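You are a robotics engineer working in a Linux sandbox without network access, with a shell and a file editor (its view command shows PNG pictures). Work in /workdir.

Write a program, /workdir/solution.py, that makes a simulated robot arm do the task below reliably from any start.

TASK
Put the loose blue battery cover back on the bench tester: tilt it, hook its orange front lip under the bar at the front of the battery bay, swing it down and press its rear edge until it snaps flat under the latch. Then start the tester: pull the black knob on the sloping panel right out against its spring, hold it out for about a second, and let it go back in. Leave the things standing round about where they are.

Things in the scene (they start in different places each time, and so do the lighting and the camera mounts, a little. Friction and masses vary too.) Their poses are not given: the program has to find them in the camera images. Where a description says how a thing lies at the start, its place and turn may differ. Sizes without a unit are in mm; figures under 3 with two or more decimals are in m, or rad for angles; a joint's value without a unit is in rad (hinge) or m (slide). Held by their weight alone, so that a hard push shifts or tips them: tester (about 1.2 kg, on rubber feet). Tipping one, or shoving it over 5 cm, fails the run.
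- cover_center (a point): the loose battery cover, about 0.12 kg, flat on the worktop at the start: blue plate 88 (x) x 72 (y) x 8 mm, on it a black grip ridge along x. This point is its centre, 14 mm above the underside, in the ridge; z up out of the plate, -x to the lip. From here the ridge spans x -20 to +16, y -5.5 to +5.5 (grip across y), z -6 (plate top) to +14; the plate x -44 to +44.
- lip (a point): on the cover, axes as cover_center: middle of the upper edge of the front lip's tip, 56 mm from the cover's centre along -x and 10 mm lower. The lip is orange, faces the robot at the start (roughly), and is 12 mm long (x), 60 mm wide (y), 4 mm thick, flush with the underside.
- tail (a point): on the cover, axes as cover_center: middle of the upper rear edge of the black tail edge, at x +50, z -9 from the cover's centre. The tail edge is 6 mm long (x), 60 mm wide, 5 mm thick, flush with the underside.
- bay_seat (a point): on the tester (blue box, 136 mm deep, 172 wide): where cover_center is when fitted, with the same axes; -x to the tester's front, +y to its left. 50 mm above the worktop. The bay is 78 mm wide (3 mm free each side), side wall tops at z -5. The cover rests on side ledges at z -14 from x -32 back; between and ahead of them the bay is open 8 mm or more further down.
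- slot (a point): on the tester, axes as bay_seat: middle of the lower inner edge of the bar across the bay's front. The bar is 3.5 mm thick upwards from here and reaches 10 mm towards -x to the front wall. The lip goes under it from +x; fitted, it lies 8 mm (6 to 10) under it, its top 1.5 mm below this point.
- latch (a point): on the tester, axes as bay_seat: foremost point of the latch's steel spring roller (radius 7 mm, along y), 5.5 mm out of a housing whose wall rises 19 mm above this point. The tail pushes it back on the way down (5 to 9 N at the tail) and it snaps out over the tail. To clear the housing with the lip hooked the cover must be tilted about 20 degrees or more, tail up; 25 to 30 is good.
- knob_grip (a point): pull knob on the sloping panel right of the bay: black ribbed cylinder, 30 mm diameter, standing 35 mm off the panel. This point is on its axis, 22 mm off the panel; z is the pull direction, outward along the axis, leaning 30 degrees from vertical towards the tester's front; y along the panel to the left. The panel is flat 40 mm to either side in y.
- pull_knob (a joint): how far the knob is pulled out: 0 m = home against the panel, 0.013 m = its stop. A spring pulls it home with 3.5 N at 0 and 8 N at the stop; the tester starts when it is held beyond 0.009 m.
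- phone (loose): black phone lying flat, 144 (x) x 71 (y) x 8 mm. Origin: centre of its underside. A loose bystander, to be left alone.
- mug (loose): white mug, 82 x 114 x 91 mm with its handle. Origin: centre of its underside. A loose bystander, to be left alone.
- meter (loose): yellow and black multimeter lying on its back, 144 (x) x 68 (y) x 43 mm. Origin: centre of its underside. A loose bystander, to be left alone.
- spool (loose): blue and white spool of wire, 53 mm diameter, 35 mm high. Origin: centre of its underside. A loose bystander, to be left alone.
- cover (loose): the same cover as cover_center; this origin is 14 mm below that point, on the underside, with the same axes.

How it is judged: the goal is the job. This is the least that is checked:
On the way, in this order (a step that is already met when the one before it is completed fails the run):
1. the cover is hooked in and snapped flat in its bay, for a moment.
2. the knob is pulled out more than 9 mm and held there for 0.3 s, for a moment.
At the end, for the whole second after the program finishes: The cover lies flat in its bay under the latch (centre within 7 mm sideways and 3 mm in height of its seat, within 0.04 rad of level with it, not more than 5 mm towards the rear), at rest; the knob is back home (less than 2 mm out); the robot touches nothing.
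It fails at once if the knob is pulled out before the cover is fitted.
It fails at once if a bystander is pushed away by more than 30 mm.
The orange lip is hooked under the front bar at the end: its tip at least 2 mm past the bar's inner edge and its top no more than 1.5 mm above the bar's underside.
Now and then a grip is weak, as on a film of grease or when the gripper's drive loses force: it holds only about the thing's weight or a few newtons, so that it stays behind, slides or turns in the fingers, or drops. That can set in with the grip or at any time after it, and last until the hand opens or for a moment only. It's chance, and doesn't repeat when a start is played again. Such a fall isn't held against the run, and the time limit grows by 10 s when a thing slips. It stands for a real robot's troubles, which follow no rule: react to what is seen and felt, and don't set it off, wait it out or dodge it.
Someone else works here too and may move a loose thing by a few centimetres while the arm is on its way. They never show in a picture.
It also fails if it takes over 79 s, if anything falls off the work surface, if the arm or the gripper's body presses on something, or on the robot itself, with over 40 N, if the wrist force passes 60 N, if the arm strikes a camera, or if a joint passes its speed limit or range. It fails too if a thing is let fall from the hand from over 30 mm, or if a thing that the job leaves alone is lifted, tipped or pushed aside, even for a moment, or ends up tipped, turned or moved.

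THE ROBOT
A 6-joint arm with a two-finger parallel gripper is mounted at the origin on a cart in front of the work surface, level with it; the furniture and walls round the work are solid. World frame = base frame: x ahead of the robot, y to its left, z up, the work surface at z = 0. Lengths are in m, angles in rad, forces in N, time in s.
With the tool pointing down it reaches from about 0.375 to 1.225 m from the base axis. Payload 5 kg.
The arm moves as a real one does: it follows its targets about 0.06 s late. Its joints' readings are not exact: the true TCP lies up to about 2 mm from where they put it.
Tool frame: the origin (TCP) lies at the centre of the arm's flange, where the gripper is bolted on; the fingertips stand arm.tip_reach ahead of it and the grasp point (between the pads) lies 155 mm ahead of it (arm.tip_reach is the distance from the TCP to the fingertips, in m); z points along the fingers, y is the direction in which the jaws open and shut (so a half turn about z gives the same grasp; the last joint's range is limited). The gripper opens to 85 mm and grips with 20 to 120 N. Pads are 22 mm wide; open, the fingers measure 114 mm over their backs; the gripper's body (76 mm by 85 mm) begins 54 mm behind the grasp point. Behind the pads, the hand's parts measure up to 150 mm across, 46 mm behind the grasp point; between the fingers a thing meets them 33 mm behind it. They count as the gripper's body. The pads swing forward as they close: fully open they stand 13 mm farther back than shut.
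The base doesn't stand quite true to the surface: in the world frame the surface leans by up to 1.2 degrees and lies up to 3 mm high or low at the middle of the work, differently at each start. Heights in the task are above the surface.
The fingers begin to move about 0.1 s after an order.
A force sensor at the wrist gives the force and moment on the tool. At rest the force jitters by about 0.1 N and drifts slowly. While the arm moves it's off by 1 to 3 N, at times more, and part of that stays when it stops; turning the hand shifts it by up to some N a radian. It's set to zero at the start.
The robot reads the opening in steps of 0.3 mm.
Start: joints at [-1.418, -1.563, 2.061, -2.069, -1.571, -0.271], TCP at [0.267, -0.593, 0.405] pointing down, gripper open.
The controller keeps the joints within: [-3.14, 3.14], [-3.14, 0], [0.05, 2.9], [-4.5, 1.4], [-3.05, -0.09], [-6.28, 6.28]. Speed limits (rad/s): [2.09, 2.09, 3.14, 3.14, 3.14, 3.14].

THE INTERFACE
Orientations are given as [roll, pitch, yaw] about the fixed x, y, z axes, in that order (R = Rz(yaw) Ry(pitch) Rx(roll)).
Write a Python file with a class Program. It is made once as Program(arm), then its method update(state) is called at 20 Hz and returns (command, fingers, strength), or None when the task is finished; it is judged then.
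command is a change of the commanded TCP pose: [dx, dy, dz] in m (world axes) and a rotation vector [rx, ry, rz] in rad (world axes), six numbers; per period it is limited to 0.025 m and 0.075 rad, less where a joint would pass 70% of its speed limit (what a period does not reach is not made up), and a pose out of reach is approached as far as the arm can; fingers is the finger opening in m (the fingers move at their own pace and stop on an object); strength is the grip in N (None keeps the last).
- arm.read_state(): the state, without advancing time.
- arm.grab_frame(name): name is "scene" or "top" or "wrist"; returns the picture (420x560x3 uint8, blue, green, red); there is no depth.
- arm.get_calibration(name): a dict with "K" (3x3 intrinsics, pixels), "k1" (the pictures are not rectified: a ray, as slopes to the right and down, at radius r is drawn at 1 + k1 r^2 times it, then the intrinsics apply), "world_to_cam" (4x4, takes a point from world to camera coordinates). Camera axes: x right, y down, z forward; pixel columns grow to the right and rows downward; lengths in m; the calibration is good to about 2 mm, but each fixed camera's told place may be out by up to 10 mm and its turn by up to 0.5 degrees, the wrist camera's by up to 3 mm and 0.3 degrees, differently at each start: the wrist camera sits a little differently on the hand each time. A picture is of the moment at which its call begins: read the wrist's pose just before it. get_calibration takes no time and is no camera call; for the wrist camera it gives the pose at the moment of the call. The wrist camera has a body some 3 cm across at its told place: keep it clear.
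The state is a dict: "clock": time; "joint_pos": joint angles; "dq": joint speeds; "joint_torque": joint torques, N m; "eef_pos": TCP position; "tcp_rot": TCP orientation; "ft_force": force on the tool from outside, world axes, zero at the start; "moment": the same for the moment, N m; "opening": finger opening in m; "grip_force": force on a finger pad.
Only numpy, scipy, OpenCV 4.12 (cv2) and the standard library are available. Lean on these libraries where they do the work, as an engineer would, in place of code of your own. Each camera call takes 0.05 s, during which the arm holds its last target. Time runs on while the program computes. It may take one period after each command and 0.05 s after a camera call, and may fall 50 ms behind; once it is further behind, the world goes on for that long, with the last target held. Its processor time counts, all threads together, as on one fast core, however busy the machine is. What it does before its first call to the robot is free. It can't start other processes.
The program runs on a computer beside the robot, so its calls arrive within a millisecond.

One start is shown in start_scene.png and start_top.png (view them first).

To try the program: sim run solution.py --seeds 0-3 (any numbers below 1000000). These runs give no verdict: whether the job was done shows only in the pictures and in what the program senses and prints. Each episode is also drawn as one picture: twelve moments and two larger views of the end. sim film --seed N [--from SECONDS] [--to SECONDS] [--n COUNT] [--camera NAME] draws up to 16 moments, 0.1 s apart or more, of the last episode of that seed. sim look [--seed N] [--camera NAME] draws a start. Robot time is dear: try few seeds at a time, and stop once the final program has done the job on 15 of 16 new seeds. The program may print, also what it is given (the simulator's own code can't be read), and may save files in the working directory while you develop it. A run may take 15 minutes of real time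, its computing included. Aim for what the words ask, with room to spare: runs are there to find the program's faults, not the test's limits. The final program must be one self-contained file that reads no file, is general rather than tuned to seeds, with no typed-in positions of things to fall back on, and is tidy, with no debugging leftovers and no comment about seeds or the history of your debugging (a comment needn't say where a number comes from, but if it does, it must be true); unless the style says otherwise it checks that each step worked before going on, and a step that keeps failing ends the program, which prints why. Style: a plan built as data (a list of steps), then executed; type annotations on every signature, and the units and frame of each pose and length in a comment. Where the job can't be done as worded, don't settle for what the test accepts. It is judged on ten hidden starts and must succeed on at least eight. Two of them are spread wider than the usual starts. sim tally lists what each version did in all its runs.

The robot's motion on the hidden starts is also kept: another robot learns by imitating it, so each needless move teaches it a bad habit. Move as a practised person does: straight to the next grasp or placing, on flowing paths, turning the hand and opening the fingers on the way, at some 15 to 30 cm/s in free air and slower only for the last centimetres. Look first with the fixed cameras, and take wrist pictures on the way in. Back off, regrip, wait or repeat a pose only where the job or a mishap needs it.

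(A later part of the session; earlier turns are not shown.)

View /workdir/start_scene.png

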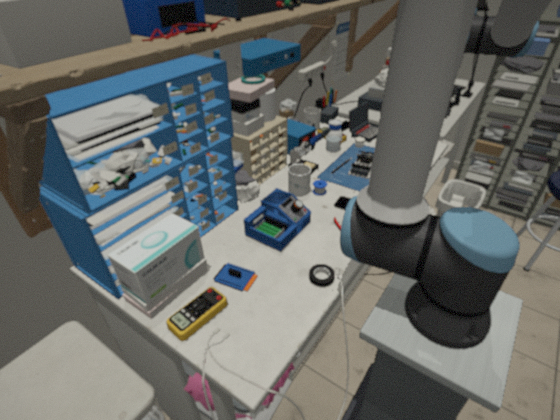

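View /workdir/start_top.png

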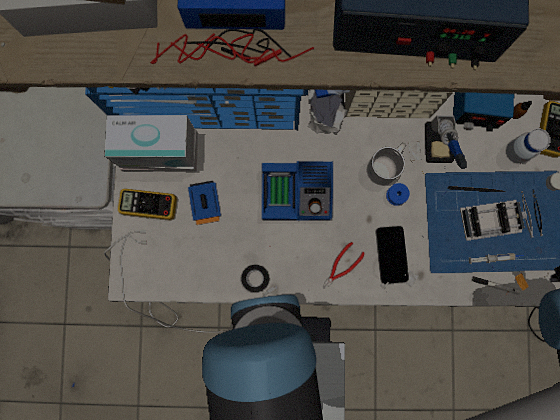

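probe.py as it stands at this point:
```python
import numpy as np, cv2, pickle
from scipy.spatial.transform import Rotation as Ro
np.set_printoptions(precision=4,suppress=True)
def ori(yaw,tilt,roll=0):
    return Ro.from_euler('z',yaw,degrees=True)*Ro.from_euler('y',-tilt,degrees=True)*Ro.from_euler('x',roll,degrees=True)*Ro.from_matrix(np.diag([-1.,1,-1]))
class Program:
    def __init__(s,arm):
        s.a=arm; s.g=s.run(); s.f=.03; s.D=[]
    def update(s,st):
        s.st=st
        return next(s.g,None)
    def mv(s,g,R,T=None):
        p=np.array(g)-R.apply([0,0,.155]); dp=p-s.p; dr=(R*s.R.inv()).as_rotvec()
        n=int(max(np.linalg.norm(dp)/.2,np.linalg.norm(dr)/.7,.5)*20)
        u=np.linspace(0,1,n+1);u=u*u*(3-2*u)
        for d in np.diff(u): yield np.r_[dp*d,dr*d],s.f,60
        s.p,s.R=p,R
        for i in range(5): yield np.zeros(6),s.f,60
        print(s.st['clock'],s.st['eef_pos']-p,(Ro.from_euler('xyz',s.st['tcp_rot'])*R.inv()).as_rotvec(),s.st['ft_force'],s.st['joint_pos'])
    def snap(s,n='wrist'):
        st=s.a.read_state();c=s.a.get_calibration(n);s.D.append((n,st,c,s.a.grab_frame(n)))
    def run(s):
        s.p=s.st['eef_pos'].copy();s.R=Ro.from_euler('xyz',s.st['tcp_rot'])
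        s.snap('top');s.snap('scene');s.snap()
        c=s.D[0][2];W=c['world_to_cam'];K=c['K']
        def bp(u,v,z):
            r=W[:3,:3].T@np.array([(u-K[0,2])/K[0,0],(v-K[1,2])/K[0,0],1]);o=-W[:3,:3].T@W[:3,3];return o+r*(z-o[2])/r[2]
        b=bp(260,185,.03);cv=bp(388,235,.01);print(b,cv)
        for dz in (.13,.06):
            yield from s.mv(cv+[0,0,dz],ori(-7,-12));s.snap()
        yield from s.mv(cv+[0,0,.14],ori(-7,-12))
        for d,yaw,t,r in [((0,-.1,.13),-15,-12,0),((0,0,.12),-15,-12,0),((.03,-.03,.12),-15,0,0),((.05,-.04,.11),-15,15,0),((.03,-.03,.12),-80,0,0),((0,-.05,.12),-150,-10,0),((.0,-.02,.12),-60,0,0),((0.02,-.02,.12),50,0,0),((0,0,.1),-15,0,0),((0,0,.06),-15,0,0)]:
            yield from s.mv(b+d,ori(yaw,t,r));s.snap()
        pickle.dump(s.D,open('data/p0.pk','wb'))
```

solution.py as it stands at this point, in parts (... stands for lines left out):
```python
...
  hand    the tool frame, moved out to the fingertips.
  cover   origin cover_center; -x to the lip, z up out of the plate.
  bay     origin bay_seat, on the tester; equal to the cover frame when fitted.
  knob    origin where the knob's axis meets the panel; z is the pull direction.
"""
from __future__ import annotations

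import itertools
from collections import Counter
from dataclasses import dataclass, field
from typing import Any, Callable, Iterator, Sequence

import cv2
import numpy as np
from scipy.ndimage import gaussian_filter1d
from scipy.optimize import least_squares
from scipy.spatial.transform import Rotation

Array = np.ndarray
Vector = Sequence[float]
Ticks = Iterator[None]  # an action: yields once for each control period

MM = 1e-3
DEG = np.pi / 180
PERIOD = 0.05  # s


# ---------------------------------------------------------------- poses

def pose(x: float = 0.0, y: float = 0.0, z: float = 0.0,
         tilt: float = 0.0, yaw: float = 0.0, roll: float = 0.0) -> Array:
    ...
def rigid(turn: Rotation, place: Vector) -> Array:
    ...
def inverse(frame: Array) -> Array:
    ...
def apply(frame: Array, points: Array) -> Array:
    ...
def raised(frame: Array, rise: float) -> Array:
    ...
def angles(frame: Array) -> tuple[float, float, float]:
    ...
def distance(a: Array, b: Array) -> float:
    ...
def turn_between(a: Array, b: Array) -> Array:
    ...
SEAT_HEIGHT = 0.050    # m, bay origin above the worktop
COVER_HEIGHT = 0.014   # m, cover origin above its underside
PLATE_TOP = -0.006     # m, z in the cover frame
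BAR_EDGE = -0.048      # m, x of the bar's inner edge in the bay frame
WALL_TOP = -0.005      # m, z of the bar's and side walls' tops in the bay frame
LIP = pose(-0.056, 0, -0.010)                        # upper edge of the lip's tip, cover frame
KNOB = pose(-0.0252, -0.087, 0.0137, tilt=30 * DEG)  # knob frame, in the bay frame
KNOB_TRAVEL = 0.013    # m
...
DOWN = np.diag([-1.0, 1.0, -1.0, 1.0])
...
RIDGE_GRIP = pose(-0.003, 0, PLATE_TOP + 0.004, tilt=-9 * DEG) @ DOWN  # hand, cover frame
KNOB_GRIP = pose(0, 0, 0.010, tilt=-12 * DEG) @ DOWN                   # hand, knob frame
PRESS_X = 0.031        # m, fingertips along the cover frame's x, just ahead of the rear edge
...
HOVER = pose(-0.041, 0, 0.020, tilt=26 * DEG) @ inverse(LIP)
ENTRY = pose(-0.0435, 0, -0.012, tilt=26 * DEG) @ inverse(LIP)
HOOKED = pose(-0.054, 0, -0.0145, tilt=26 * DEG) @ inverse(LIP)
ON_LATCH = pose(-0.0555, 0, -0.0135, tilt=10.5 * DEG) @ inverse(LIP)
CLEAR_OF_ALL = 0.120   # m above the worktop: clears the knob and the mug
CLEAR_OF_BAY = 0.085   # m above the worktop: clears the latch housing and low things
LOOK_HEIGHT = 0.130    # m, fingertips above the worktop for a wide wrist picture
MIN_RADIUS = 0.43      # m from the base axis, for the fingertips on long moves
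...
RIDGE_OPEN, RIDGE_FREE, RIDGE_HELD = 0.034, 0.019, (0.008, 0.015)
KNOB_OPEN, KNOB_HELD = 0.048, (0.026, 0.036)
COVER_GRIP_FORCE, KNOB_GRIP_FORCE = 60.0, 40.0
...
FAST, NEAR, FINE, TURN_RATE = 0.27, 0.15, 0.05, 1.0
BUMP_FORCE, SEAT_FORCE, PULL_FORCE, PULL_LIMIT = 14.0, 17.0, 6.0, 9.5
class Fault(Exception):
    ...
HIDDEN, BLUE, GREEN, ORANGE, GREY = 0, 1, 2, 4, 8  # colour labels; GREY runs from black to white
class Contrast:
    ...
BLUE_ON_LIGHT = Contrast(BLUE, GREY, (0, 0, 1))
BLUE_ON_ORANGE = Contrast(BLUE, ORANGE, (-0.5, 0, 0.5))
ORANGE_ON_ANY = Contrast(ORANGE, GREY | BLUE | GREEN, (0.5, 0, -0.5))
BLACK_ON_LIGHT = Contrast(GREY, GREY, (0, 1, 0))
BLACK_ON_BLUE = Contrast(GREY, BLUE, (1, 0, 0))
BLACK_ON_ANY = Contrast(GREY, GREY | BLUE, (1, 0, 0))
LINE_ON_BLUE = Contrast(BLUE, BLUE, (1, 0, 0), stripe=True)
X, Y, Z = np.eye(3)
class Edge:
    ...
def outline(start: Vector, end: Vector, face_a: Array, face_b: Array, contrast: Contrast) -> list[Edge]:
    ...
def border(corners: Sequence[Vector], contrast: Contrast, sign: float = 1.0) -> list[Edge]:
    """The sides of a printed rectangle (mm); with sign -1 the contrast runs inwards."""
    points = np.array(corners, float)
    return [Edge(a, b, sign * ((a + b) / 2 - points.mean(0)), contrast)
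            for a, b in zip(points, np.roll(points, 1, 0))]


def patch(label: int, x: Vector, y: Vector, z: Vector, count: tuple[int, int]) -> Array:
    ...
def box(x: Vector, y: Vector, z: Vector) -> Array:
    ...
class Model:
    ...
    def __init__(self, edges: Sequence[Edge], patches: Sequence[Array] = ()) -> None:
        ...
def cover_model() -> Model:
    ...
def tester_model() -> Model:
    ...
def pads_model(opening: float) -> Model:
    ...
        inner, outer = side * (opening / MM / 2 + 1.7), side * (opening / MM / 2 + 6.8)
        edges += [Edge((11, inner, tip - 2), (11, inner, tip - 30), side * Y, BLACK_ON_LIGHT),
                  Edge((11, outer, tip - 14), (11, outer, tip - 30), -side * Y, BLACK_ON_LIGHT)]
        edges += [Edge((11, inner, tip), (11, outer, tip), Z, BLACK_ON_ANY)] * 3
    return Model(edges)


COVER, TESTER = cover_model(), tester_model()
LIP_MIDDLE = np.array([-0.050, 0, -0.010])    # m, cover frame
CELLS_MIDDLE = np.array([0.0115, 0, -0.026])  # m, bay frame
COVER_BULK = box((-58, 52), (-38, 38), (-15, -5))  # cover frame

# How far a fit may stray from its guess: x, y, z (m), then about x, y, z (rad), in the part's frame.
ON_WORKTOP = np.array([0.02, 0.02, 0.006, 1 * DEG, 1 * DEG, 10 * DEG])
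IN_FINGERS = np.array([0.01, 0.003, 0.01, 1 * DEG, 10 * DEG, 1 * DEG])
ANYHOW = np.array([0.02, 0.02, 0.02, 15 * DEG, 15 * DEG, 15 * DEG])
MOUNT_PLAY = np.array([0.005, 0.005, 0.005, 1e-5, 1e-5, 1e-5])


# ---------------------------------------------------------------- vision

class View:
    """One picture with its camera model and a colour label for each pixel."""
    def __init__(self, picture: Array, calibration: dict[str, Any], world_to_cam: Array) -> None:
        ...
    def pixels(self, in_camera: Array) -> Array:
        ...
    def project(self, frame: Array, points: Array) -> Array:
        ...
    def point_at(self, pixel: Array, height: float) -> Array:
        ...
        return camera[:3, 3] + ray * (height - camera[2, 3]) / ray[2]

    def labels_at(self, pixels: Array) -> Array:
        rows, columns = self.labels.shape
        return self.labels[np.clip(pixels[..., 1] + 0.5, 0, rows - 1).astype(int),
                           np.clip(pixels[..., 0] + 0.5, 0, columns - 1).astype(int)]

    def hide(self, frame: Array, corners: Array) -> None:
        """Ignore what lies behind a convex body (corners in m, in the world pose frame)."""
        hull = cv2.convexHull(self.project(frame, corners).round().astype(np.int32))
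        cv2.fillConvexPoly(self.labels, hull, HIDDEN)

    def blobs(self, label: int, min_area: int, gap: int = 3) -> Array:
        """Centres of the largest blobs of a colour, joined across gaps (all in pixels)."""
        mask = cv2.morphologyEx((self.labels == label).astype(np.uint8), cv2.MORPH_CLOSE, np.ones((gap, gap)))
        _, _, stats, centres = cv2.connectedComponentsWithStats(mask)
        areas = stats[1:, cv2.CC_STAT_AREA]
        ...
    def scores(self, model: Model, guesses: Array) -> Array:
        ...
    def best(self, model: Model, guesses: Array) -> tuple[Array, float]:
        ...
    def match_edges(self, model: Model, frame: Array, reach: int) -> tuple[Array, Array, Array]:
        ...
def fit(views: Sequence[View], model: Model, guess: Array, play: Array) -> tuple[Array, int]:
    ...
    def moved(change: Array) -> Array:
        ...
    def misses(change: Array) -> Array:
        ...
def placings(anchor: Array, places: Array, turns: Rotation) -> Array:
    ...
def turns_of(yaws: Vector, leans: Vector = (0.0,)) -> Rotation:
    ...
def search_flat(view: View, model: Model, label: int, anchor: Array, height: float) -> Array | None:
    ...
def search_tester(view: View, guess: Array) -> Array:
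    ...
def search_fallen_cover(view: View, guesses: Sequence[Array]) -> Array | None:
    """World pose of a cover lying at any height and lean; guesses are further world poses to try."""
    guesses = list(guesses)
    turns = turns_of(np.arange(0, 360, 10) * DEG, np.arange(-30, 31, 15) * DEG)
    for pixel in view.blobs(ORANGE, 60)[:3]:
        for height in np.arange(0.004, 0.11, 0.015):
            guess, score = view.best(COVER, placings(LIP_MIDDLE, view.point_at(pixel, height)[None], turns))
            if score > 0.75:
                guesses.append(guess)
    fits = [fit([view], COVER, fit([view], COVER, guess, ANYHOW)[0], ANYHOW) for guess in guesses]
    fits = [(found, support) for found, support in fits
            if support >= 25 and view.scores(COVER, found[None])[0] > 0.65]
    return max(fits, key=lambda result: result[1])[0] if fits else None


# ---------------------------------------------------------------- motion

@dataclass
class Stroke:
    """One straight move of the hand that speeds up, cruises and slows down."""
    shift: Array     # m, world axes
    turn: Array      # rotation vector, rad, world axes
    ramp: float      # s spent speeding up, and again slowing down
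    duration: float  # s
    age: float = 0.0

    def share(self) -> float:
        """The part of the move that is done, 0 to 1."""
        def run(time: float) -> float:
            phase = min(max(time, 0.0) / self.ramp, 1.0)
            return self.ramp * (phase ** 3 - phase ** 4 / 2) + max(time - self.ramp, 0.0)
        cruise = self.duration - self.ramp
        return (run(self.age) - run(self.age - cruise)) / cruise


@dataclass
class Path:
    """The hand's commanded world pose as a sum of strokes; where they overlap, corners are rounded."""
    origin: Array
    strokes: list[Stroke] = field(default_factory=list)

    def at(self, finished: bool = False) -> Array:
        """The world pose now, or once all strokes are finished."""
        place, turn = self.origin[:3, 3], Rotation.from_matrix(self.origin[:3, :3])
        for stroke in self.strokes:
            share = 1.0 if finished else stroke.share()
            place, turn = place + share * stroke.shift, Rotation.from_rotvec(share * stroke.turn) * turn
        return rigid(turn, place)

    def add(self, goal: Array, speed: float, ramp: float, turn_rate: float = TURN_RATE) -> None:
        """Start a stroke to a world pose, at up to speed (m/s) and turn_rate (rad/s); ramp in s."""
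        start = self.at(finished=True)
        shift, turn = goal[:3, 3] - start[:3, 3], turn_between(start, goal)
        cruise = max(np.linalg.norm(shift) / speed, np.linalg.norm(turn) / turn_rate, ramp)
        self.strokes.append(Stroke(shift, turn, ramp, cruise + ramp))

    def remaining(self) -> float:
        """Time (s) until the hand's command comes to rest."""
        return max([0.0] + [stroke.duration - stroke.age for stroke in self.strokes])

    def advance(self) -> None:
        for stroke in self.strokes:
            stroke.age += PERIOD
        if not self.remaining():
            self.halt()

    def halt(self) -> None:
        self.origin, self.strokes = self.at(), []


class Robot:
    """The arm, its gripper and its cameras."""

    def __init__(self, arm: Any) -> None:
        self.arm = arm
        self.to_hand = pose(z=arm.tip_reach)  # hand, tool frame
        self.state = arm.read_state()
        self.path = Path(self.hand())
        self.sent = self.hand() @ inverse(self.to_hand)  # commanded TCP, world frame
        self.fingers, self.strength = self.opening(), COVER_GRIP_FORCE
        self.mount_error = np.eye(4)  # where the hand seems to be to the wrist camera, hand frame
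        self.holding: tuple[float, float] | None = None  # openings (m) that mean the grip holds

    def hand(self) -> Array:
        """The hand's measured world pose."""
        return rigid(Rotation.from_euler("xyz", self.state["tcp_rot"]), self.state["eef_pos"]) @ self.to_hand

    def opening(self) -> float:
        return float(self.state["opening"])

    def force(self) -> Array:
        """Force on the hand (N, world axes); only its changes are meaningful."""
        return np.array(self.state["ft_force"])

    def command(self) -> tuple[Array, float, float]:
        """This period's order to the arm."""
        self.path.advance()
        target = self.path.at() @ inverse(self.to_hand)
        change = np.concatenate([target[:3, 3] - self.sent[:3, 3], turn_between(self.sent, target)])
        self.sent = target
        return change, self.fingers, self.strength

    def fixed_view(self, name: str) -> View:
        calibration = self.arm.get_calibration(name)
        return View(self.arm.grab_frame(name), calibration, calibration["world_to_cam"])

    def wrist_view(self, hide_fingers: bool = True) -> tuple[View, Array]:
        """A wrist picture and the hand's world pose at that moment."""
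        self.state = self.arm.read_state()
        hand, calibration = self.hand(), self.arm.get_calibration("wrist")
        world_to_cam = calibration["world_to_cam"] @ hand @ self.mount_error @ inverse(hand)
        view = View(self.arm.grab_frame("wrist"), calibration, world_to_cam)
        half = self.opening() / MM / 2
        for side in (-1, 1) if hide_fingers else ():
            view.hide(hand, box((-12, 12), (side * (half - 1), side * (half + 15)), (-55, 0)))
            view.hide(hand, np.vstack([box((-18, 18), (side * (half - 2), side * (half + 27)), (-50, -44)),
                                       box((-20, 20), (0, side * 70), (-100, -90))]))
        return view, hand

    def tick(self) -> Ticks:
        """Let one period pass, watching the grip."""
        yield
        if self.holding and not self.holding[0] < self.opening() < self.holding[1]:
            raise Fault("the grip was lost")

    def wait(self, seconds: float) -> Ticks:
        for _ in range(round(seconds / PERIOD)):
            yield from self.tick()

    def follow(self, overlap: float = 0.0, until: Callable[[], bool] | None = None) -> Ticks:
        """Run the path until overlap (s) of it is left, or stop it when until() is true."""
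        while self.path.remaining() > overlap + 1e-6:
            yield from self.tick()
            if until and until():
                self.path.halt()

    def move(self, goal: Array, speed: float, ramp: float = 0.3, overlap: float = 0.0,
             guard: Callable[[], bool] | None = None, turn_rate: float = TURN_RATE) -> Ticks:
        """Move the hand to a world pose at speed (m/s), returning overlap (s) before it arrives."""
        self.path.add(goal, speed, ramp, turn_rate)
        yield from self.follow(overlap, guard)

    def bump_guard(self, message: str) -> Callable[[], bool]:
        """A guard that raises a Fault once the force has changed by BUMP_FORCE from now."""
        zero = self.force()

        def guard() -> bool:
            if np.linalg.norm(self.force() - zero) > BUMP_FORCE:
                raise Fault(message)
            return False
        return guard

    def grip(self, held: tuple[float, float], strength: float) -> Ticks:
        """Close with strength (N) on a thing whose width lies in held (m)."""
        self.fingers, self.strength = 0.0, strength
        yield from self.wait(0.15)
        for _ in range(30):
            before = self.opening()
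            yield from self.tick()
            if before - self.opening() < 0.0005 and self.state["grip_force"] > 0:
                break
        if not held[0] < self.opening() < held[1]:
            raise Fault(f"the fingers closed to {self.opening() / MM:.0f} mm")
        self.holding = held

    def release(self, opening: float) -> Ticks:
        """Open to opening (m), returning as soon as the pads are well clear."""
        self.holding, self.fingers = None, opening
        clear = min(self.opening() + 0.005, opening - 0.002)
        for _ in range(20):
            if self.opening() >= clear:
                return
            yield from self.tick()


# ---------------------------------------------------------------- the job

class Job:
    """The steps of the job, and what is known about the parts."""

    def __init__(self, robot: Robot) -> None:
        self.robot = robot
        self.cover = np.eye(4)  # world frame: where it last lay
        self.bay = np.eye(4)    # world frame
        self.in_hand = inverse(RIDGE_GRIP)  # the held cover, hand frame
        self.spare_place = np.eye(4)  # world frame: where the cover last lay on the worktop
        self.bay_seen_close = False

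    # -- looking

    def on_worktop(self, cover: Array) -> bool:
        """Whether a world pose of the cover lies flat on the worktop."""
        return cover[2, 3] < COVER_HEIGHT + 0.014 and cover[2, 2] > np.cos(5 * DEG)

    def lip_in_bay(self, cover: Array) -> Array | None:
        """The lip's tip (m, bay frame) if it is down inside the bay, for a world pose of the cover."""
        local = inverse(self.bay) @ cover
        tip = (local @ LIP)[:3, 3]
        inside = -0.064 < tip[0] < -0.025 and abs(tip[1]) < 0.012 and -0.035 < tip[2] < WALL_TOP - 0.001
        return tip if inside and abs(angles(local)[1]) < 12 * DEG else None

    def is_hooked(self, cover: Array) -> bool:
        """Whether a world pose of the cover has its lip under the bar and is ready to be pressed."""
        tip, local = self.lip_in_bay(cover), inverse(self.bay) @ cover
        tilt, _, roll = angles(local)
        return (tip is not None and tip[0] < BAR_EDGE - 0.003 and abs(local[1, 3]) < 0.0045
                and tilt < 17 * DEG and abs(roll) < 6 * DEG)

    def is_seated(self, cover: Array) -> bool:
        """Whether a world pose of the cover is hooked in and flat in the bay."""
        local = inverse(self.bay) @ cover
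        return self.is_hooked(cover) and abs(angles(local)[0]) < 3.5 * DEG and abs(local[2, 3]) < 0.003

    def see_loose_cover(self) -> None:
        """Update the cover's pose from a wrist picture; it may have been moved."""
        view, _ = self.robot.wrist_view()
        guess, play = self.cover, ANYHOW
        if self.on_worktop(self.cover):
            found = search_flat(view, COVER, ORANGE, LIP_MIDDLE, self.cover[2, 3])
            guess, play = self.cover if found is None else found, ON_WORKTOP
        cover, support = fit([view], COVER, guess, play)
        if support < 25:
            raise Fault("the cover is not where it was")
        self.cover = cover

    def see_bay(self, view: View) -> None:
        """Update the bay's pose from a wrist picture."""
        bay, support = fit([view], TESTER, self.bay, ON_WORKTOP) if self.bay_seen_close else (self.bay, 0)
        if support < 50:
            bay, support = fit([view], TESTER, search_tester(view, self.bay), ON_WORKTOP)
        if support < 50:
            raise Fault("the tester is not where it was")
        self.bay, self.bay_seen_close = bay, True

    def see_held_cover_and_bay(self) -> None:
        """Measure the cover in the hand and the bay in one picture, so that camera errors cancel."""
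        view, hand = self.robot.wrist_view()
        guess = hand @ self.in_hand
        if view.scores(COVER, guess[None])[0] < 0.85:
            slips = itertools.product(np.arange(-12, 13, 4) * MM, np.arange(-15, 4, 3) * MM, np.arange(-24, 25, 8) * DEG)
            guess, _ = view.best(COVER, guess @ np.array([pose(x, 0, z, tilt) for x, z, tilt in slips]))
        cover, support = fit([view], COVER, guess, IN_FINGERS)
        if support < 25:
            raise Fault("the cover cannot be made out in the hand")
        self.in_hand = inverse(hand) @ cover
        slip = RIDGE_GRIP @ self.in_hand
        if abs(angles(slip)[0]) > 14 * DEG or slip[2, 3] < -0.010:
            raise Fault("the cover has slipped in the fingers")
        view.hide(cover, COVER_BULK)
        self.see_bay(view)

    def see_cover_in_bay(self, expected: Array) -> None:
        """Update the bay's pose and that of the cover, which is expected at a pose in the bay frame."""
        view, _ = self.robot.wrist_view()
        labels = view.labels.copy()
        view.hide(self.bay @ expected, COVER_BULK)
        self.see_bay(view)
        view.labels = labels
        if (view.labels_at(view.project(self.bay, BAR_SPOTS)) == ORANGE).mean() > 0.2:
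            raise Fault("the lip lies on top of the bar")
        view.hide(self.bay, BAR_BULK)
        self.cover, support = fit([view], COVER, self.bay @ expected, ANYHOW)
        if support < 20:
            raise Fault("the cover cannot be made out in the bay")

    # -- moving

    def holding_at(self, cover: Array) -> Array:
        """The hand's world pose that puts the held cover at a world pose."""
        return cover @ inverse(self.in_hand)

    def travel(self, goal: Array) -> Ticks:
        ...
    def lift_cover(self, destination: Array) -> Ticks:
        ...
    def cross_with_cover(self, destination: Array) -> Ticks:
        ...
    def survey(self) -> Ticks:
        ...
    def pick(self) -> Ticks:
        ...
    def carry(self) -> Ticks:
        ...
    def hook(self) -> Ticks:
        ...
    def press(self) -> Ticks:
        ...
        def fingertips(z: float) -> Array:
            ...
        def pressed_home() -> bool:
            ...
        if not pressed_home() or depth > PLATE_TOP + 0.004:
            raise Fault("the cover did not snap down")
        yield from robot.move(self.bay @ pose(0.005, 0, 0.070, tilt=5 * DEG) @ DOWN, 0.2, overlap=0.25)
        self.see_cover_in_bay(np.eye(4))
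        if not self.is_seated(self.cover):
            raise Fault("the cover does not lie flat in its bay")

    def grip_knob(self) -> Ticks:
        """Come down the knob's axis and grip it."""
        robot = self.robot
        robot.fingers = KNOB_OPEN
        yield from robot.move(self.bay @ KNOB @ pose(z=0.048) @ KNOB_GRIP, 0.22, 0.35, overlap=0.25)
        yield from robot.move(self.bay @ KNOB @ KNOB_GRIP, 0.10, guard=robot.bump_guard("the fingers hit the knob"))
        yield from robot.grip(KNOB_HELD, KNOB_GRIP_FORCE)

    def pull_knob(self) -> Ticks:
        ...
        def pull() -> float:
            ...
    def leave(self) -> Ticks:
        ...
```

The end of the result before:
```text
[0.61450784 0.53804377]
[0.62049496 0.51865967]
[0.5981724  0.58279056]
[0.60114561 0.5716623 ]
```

```bash
cd /workdir; python3 - <<'E'
s=open('solution.py').read()
i=s.index("    def grip_knob(self)")
s=s[:i]+'''    def reach_knob(self) -> Ticks:
        """Bring the open fingers on to the knob's axis."""
        self.robot.fingers = KNOB_OPEN
        yield from self.robot.move(self.bay @ KNOB @ pose(z=0.048) @ KNOB_GRIP, 0.22, 0.35, overlap=0.25)

    def grip_knob(self) -> Ticks:
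        """Come down the knob's axis and grip it."""
        robot = self.robot
        yield from robot.move(self.bay @ KNOB @ KNOB_GRIP, 0.10, guard=robot.bump_guard("the fingers hit the knob"))
        yield from robot.grip(KNOB_HELD, KNOB_GRIP_FORCE)

    def pull_knob(self) -> Ticks:
        """Pull the knob out to its stop, hold it there for a second and ease it home."""
        robot = self.robot
        home, axis, zero = robot.path.at(), (self.bay @ KNOB)[:3, 2], robot.force()

        def pull() -> float:
            return float((zero - robot.force()) @ axis)

        yield from robot.move(pose(*(KNOB_TRAVEL + 0.0005) * axis) @ home, 0.025, 0.2,
                              guard=lambda: pull() > PULL_LIMIT)
        for _ in range(2):
            yield from robot.wait(0.45)
            travel = self.see_knob_travel()
            if not (pull() > PULL_FORCE if travel is None else travel > 0.0105):
                raise Fault("the knob did not stay out")
        yield from robot.move(pose(*0.001 * axis) @ home, FINE, 0.2, overlap=0.1)

    def leave(self) -> Ticks:
        """Let go of the knob and draw the hand clear of it."""
        yield from self.robot.release(KNOB_OPEN)
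        yield from self.robot.move(self.bay @ KNOB @ pose(z=0.055) @ KNOB_GRIP, NEAR)

    # -- after a mishap; each returns the name of the step to go on with

    def look_again(self) -> Recovery:
        """Wait a moment before the next try."""
        yield from self.robot.wait(0.3)
        return "survey"

    def rehook(self) -> Recovery:
        """Back out and aim afresh if the cover is still held and this is the first miss."""
        if self.robot.holding and self.faults["hook"] == 1:
            return "carry"
        return (yield from self.recover_cover())

    def recover_cover(self) -> Recovery:
        """Free the hand, find the cover and go on from how it lies."""
        if self.robot.holding:
            try:
                yield from self.put_back()
            except Fault as fault:
                print(f"putting the cover back: {fault}")
                self.robot.stop()
        yield from self.robot.release(RIDGE_FREE)
        yield from self.find_cover_again()
        if self.is_seated(self.cover) and not self.faults["press"]:
            return "reach knob"
        return "press" if self.is_hooked(self.cover) and self.faults["press"] != 2 else "pick"

    def put_back(self) -> Ticks:
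        """Set the held cover down where it came from, for a fresh grip."""
        robot = self.robot
        yield from self.lift_cover(self.spare_place)
        yield from self.cross_with_cover(self.spare_place)
        yield from robot.move(self.holding_at(raised(self.spare_place, 0.02)), NEAR, overlap=0.1)
        zero = robot.force()
        yield from robot.move(self.holding_at(raised(self.spare_place, -0.002)), 0.03,
                              guard=lambda: (robot.force() - zero)[2] > 5.0)

    def find_cover_again(self) -> Ticks:
        """Look for the cover below the hand, then further to its sides and over the bay."""
        robot = self.robot
        hand = robot.path.at()
        yield from robot.move(raised(hand, max(LOOK_HEIGHT - 0.02 - hand[2, 3], 0.0)), FAST, overlap=0.25)
        robot.fingers = RIDGE_OPEN
        here = pose(*hand[:2, 3], LOOK_HEIGHT, yaw=angles(self.bay)[1])
        over_bay = raised(self.bay, LOOK_HEIGHT - self.bay[2, 3])
        for place in (here, here @ pose(0.03, -0.07), over_bay, over_bay @ pose(-0.06, 0.12),
                      over_bay @ pose(-0.06, -0.18)):
            yield from robot.move(place @ DOWN, FAST, 0.35)
            view, _ = robot.wrist_view()
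            with suppress(Fault):
                self.see_bay(view)
            for expected in (ON_LATCH, np.eye(4)):
                with suppress(Fault):
                    cover = self.cover_in_bay(view, expected)
                    if self.is_hooked(cover):
                        self.cover = cover
                        return
            cover = search_fallen_cover(view, [self.bay @ ENTRY])
            if cover is not None and cover[2, 2] > np.cos(45 * DEG):
                self.cover = cover
                return
        raise Fault("the cover is not to be found with its ridge up")

    def regrip_knob(self) -> Recovery:
        """Open the fingers where they are, for a fresh grip."""
        yield from self.robot.release(KNOB_OPEN)
        return "grip knob"

    def refind_knob(self) -> Recovery:
        """Back off along the knob's axis and measure the tester again."""
        yield from self.robot.release(KNOB_OPEN)
        yield from self.robot.move(self.bay @ KNOB @ pose(z=0.07) @ KNOB_GRIP, NEAR)
        self.see_bay(self.robot.wrist_view()[0])
        return "reach knob"


# ---------------------------------------------------------------- the plan

@dataclass(frozen=True)
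class Step:
    """An action that raises a Fault if it did not work, and what to do then."""
    name: str
    action: Callable[[], Ticks]
    recovery: Callable[[], Recovery]
    tries: int = 4


def build_plan(job: Job) -> list[Step]:
    return [Step("survey", job.survey, job.look_again),
            Step("pick", job.pick, job.recover_cover),
            Step("carry", job.carry, job.recover_cover),
            Step("hook", job.hook, job.rehook),
            Step("press", job.press, job.recover_cover),
            Step("reach knob", job.reach_knob, job.refind_knob),
            Step("grip knob", job.grip_knob, job.refind_knob),
            Step("pull knob", job.pull_knob, job.regrip_knob, tries=5),
            Step("leave", job.leave, job.refind_knob)]


class Program:
    """Executes the plan, one control period for each call of update."""

    def __init__(self, arm: Any) -> None:
        self.robot = Robot(arm)
        self.job = Job(self.robot)
        self.ticks = self.execute(build_plan(self.job))

    def execute(self, plan: list[Step]) -> Ticks:
        names, faults, index = [step.name for step in plan], self.job.faults, 0
        while index < len(plan):
            step = plan[index]
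            try:
                yield from step.action()
                index += 1
                continue
            except Fault as fault:
                print(f"{step.name}: {fault}")
            self.robot.stop()
            faults[step.name] += 1
            try:
                if faults[step.name] >= step.tries:
                    raise Fault(f"'{step.name}' failed {step.tries} times")
                index = names.index((yield from step.recovery()))
            except Fault as fault:
                print(f"giving up: {fault}")
                return
        print("done: the cover is fitted and the knob was pulled")

    def update(self, state: dict[str, Any]) -> tuple[Array, float, float] | None:
        self.robot.state = state
        try:
            next(self.ticks)
        except StopIteration:
            return None
        return self.robot.command()
'''
s=s.replace("from dataclasses","from contextlib import suppress\nfrom dataclasses").replace("Callable, Iterator","Callable, Generator, Iterator")
s=s.replace("control period\n\nMM","control period\nRecovery = Generator[None, None, str]  # an action that returns the name of the next step\n\nMM")
s=s.replace("        self.bay_seen_close = False\n","        self.bay_seen_close = False\n        self.faults: Counter[str] = Counter()  # by step name\n")
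s=s.replace('''    def wait(self, seconds''','''    def stop(self) -> None:
        """Stop moving, and stop watching a grip that is lost."""
        self.path.halt()
        if self.grip_lost():
            self.holding = None

    def wait(self, seconds''')
s=s.replace('''    def tick(self) -> Ticks:''','''    def grip_lost(self) -> bool:
        return self.holding is not None and not self.holding[0] < self.opening() < self.holding[1]

    def tick(self) -> Ticks:''').replace("if self.holding and not self.holding[0] < self.opening() < self.holding[1]:","if self.grip_lost():")
a=s.index("    def see_cover_in_bay");b=s.index("    # -- moving")
s=s[:a]+'''    def cover_in_bay(self, view: View, expected: Array) -> Array:
        """World pose of a cover that is expected, with its lip under the bar, at a pose in the bay frame."""
        if (view.labels_at(view.project(self.bay, BAR_SPOTS)) == ORANGE).mean() > 0.2:
            raise Fault("the lip lies on top of the bar")
        view = view.without(self.bay, BAR_BULK)
        cover, support = fit([view], COVER, self.bay @ expected, IN_BAY)
        if support < 20 or view.scores(COVER, cover[None])[0] < 0.7:
            raise Fault("the cover cannot be made out in the bay")
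        return cover

    def see_cover_in_bay(self, expected: Array) -> None:
        """Update the bay's pose and that of the cover, which is expected at a pose in the bay frame."""
        view, _ = self.robot.wrist_view()
        self.see_bay(view.without(self.bay @ expected, COVER_BULK))
        self.cover = self.cover_in_bay(view, expected)

    def see_knob_travel(self) -> float | None:
        """How far (m) the knob stands out from the tester, or None if the picture does not tell."""
        view, _ = self.robot.wrist_view()
        bay, support = fit([view], TESTER, self.bay, ON_WORKTOP)
        knob = (bay if support >= 30 else self.bay) @ KNOB
        cap, support = max((fit([view], CAP, knob @ pose(z=z), ALONG_AXIS) for z in (KNOB_TRAVEL, 0.003)),
                           key=lambda result: result[1])
        return float((inverse(knob) @ cap)[2, 3]) if support >= 12 else None

'''+s[b:]
s=s.replace('''    def hide(self, frame: Array, corners: Array) -> None:
        """Ignore what lies behind a convex body (corners in m, in the world pose frame)."""
        hull = cv2.convexHull(self.project(frame, corners).round().astype(np.int32))
        cv2.fillConvexPoly(self.labels, hull, HIDDEN)
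''','''    def without(self, frame: Array, corners: Array) -> View:
        """This view with a convex body masked out (corners in m, of a part whose world pose is frame)."""
        hull = cv2.convexHull(self.project(frame, corners).round().astype(np.int32))
        view = copy.copy(self)
        view.labels = cv2.fillConvexPoly(self.labels.copy(), hull, HIDDEN)
        return view
''').replace("import itertools","import copy\nimport itertools")
s=s.replace("view.hide(hand, box(","view = view.without(hand, box(").replace("view.hide(hand, np.vstack([","view = view.without(hand, np.vstack([").replace("                                       box((-20, 20), (0","                                                 box((-20, 20), (0")
s=s.replace("        view.hide(cover, COVER_BULK)\n        self.see_bay(view)","        self.see_bay(view.without(cover, COVER_BULK))")
s=s.replace("COVER, TESTER = cover_model(), tester_model()",'''def cap_model() -> Model:
    """The light disc on the black knob's end, in mm in the knob frame, with the knob home."""
    rim = [(12.5 * np.cos(a), 12.5 * np.sin(a), 35.3) for a in np.linspace(0, 2 * np.pi, 20, endpoint=False)]
    return Model(border(rim, BLACK_ON_LIGHT, sign=-1))


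COVER, TESTER, CAP = cover_model(), tester_model(), cap_model()''').replace("printed rectangle","printed convex figure")
s=s.replace("(-15, -5))  # cover frame\n","(-15, -5))  # cover frame\nBAR_BULK = box((-66, -47), (-43, 43), (-6, -5))    # bay frame\nBAR_SPOTS = patch(BLUE, (-55, -51), (-24, 24), (-5, -5), (2, 8))[:, :3] * MM  # bay frame\n")
s=s.replace("MOUNT_PLAY =","IN_BAY = np.array([0.004, 0.004, 0.004, 2 * DEG, 10 * DEG, 3 * DEG])\nALONG_AXIS = np.array([0.0005, 0.001, 0.02, 1e-5, 1e-5, 1e-5])\nMOUNT_PLAY =")
open('solution.py','w').write(s)
E
cat > off.py <<'E'
import pickle,time,cv2,numpy as np
from solution import *
np.set_printoptions(precision=2,suppress=True,linewidth=160)
def P(T): return np.r_[T[:3,3]*1e3,np.array(angles(T))/DEG]
class Arm:
    tip_reach=.1734
    def __init__(s,d): s.d=d
    def read_state(s): return s.d[1]
    def get_calibration(s,n): return s.d[2]
    def grab_frame(s,n): return s.d[3]
def wv(d,me=np.eye(4),hide=True):
    r=Robot(Arm(d));r.mount_error=me;return r.wrist_view(hide)
def draw(v,items,k=2):
    im=v.picture.copy();im=(255*(im/255)**.7);im[v.labels==0]*=.5;im=cv2.resize(im.astype('uint8'),None,fx=k,fy=k)
    for m,T in items:
        for p in v.project(T,m.points): cv2.circle(im,tuple(((p+.5)*k-.5).round().astype(int).tolist()),1,(0,0,255),-1)
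        for p in v.match_edges(m,T,3)[1]: cv2.circle(im,tuple(((p+.5)*k-.5).round().astype(int).tolist()),1,(0,255,0),-1)
    return im
if __name__=='__main__':
    D=pickle.load(open('data/p0.pk','rb'));c=D[0][2]
    for i in range(30):
        t=time.time();v=View(cv2.imread(f'data/t{i}.png'),c,c['world_to_cam'])
        b=search_flat(v,TESTER,GREEN,CELLS_MIDDLE,.05);cv=search_flat(v,COVER,ORANGE,LIP_MIDDLE,.014)
        print(i,*[None if T is None else (P(T)[[0,1,4]],v.scores(m,T[None])) for T,m in((b,TESTER),(cv,COVER))],round(time.time()-t,3))
        if i==0: b0,c0=b,cv
    for i in range(1,10):
        v,h=wv((0,D[2][1],D[2][2],cv2.imread(f'data/w{i}.png')),hide=False);T,n=fit([v],pads_model(.0854),h,MOUNT_PLAY);print(P(inverse(h)@T),n)
    v,h=wv(D[2],hide=False);m=pads_model(.0854);T,n=fit([v],m,h,MOUNT_PLAY);me=inverse(h)@T;print(P(me),n,len(m.points));I=[draw(v,[(m,T)])]
    for d in D[3:5]:
        t=time.time();v,h=wv(d,me);g=search_flat(v,COVER,ORANGE,LIP_MIDDLE,.014);T,n=fit([v],COVER,g,ON_WORKTOP);print(P(g),P(T),n,v.scores(COVER,T[None]),time.time()-t)
    I.append(draw(v,[(COVER,T)]))
    for k,d in enumerate(D[5:]):
        t=time.time();v,h=wv(d,me);g=search_tester(v,b0);T,n=fit([v],TESTER,g,ON_WORKTOP);t=time.time()-t;C,nc=fit([v],CAP,T@KNOB,ALONG_AXIS);print(P(g),P(T),n,v.scores(TESTER,T[None]),round(t,3),P(inverse(T@KNOB)@C)[:3],nc)
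        if k in(2,9): I.append(draw(v,[(TESTER,T),(CAP,C)]))
    cv2.imwrite('m.png',np.vstack([np.hstack(I[:2]),np.hstack(I[2:])]))
E
OMP_NUM_THREADS=1 python3 off.py
```

View /workdir/m.png

```text
0 (array([541.36,  83.3 , -15.  ]), array([1.])) (array([ 423.21, -243.74,   -6.  ]), array([0.99])) 0.018
1 (array([533.51,   7.33,  15.  ]), array([0.97])) (array([ 487.77, -205.91,   15.  ]), array([0.99])) 0.017
2 (array([545.  ,  61.99, -12.  ]), array([0.95])) (array([ 502.17, -263.04,   -3.  ]), array([1.])) 0.014
3 (array([521.36,  46.21,   6.  ]), array([0.97])) (array([ 433.89, -181.03,   42.  ]), array([0.99])) 0.014
4 (array([534.84,  68.62, -12.  ]), array([0.99])) (array([ 521.55, -154.57,   -9.  ]), array([0.96])) 0.014
5 (array([496.51, -20.63,  -6.  ]), array([0.95])) (array([452.94, 208.02, -45.  ]), array([1.])) 0.013
6 (array([576.53, -19.48,  -6.  ]), array([0.94])) (array([542.28, 184.08, -30.  ]), array([0.96])) 0.013
7 (array([594.49,  22.41,  -6.  ]), array([0.99])) (array([ 441.82, -153.6 ,   36.  ]), array([1.])) 0.014
8 (array([529.13,  53.43,   9.  ]), array([0.98])) (array([534.56, 190.69, -27.  ]), array([1.])) 0.014
9 (array([493.99,  35.58, -12.  ]), array([0.96])) (array([406.27, 270.02,  18.  ]), array([1.])) 0.013
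10 (array([526.  ,  12.08,  -9.  ]), array([0.98])) (array([ 497.11, -195.69,   36.  ]), array([0.96])) 0.014
11 (array([513.49, 135.75, -15.  ]), array([0.99])) (array([393.12, 256.85, -36.  ]), array([0.95])) 0.014
12 (array([473.34, -63.08, -12.  ]), array([0.94])) (array([413.83, 270.24, -21.  ]), array([1.])) 0.015
13 (array([527.76,  98.86,  -6.  ]), array([0.99])) (array([ 510.81, -231.92,   -3.  ]), array([1.])) 0.013
14 (array([515.16,  53.44,  12.  ]), array([0.99])) (array([399.5 , 257.96,  -3.  ]), array([0.99])) 0.014
15 (array([528.91,  28.05, -12.  ]), array([0.97])) (array([493.95, 167.66,  -6.  ]), array([0.96])) 0.013
16 (array([554.03, 143.29,  -6.  ]), array([0.97])) (array([ 460.73, -127.73,   48.  ]), array([0.99])) 0.014
17 (array([543.49,  60.45,  -3.  ]), array([0.92])) (array([436.98, 273.14,  18.  ]), array([1.])) 0.015
18 (array([502.13,  15.89, -12.  ]), array([0.93])) (array([404.88, 271.09,  15.  ]), array([0.99])) 0.014
19 (array([526.23,  24.74, -12.  ]), array([0.93])) (array([425.49, 289.05,   0.  ]), array([1.])) 0.014
20 (array([483.76,  68.35,   0.  ]), array([0.99])) (array([429.73, 299.83,  12.  ]), array([1.])) 0.014
21 (array([511.62, -30.2 , -15.  ]), array([0.94])) (array([406.22, 276.95,  -9.  ]), array([1.])) 0.014
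22 (array([464.72,  19.19,   3.  ]), array([0.98])) (array([424.8 , 298.28,   3.  ]), array([0.96])) 0.014
23 (array([588.35,  31.18, -15.  ]), array([0.93])) (array([ 471.52, -193.1 ,  -30.  ]), array([0.99])) 0.015
24 (array([500.65,  82.2 ,   0.  ]), array([0.99])) None 0.014
25 (array([507.59,  95.43,  -6.  ]), array([0.93])) (array([ 425.87, -188.64,   27.  ]), array([0.88])) 0.014
26 (array([575.73, 142.99,   3.  ]), array([0.96])) (array([ 470.23, -166.85,    0.  ]), array([1.])) 0.013
27 (array([607.93, 110.99,  -9.  ]), array([0.94])) (array([ 429.27, -181.31,    9.  ]), array([0.95])) 0.014
28 (array([571.14,  95.89, -12.  ]), array([0.99])) (array([ 528.64, -154.92,   36.  ]), array([0.99])) 0.014
29 (array([487.02, -64.11, -12.  ]), array([0.97])) (array([415.1 , 253.02, -33.  ]), array([1.])) 0.014
[-1.01 -1.74 -3.44  0.   -0.    0.  ] 37
[-2.27  0.57 -2.44  0.    0.   -0.  ] 37
[ 0.3   0.37 -4.33  0.    0.   -0.  ] 40
[ 0.68  0.32 -0.95  0.   -0.    0.  ] 40
[ 1.99  0.93 -1.6   0.    0.   -0.  ] 40
[ 0.15  1.24 -5.06  0.   -0.    0.  ] 40
[ 0.2  -0.6  -3.78  0.   -0.    0.  ] 40
[-0.75 -0.91 -3.34  0.    0.   -0.  ] 37
[ 0.07  1.41 -3.79 -0.    0.   -0.  ] 40
[-1.44  1.3  -4.02  0.   -0.    0.  ] 40 40
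[ 418.63 -246.84   14.     -0.     -6.      0.  ] [ 418.73 -247.54   10.85    0.39   -7.06   -0.34] 149 [1.] 0.01889324188232422
[ 418.77 -246.09   14.     -0.     -6.      0.  ] [ 418.72 -246.67   11.26    0.4    -6.92   -0.27] 108 [1.] 0.01647186279296875
[533.64  85.3   50.    -0.   -13.     0.  ] [534.89  81.97  49.97  -0.44 -13.86  -0.21] 230 [0.93] 0.02 [-6.56  1.45 -8.88] 39
[533.64  79.3   50.    -0.   -13.     0.  ] [535.29  81.91  50.74  -0.55 -13.98  -0.62] 210 [1.] 0.019 [-5.66 -4.15 -9.97] 40
[533.64  81.3   50.    -0.   -15.     0.  ] [535.51  81.8   50.48  -0.72 -14.07  -0.32] 269 [1.] 0.019 [-5.95 -2.86 -9.17] 40
[531.64  81.3   50.    -0.   -13.     0.  ] [535.56  82.28  51.29  -0.97 -14.17  -0.23] 193 [1.] 0.019 [0. 0. 0.] 0
[533.64  81.3   50.    -0.   -11.     0.  ] [535.04  82.19  50.03  -0.87 -14.08  -0.82] 184 [0.88] 0.018 [-7.53 -8.35 -9.02] 40
[535.64  79.3   50.    -0.   -13.     0.  ] [535.14  82.89  50.46  -0.67 -13.95   0.22] 185 [0.95] 0.019 [0. 0. 0.] 0
[533.64  79.3   50.    -0.   -13.     0.  ] [535.24  82.03  50.44  -0.57 -14.08  -0.76] 169 [0.98] 0.019 [-4.51 -6.78 -9.78] 40
[535.64  83.3   50.    -0.   -15.     0.  ] [536.08  82.63  50.07  -0.31 -13.94   0.04] 195 [0.96] 0.018 [-7.87 -0.08 -6.75] 28
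[533.64  79.3   50.    -0.   -15.     0.  ] [535.63  82.1   51.09   0.04 -14.03  -0.52] 240 [0.98] 0.019 [-3.17 -4.28 -9.23] 40
[533.64  79.3   50.    -0.   -15.     0.  ] [535.48  82.63  51.31   0.15 -14.02  -0.47] 197 [0.99] 0.018 [-1.98 -4.4  -7.38] 40
```

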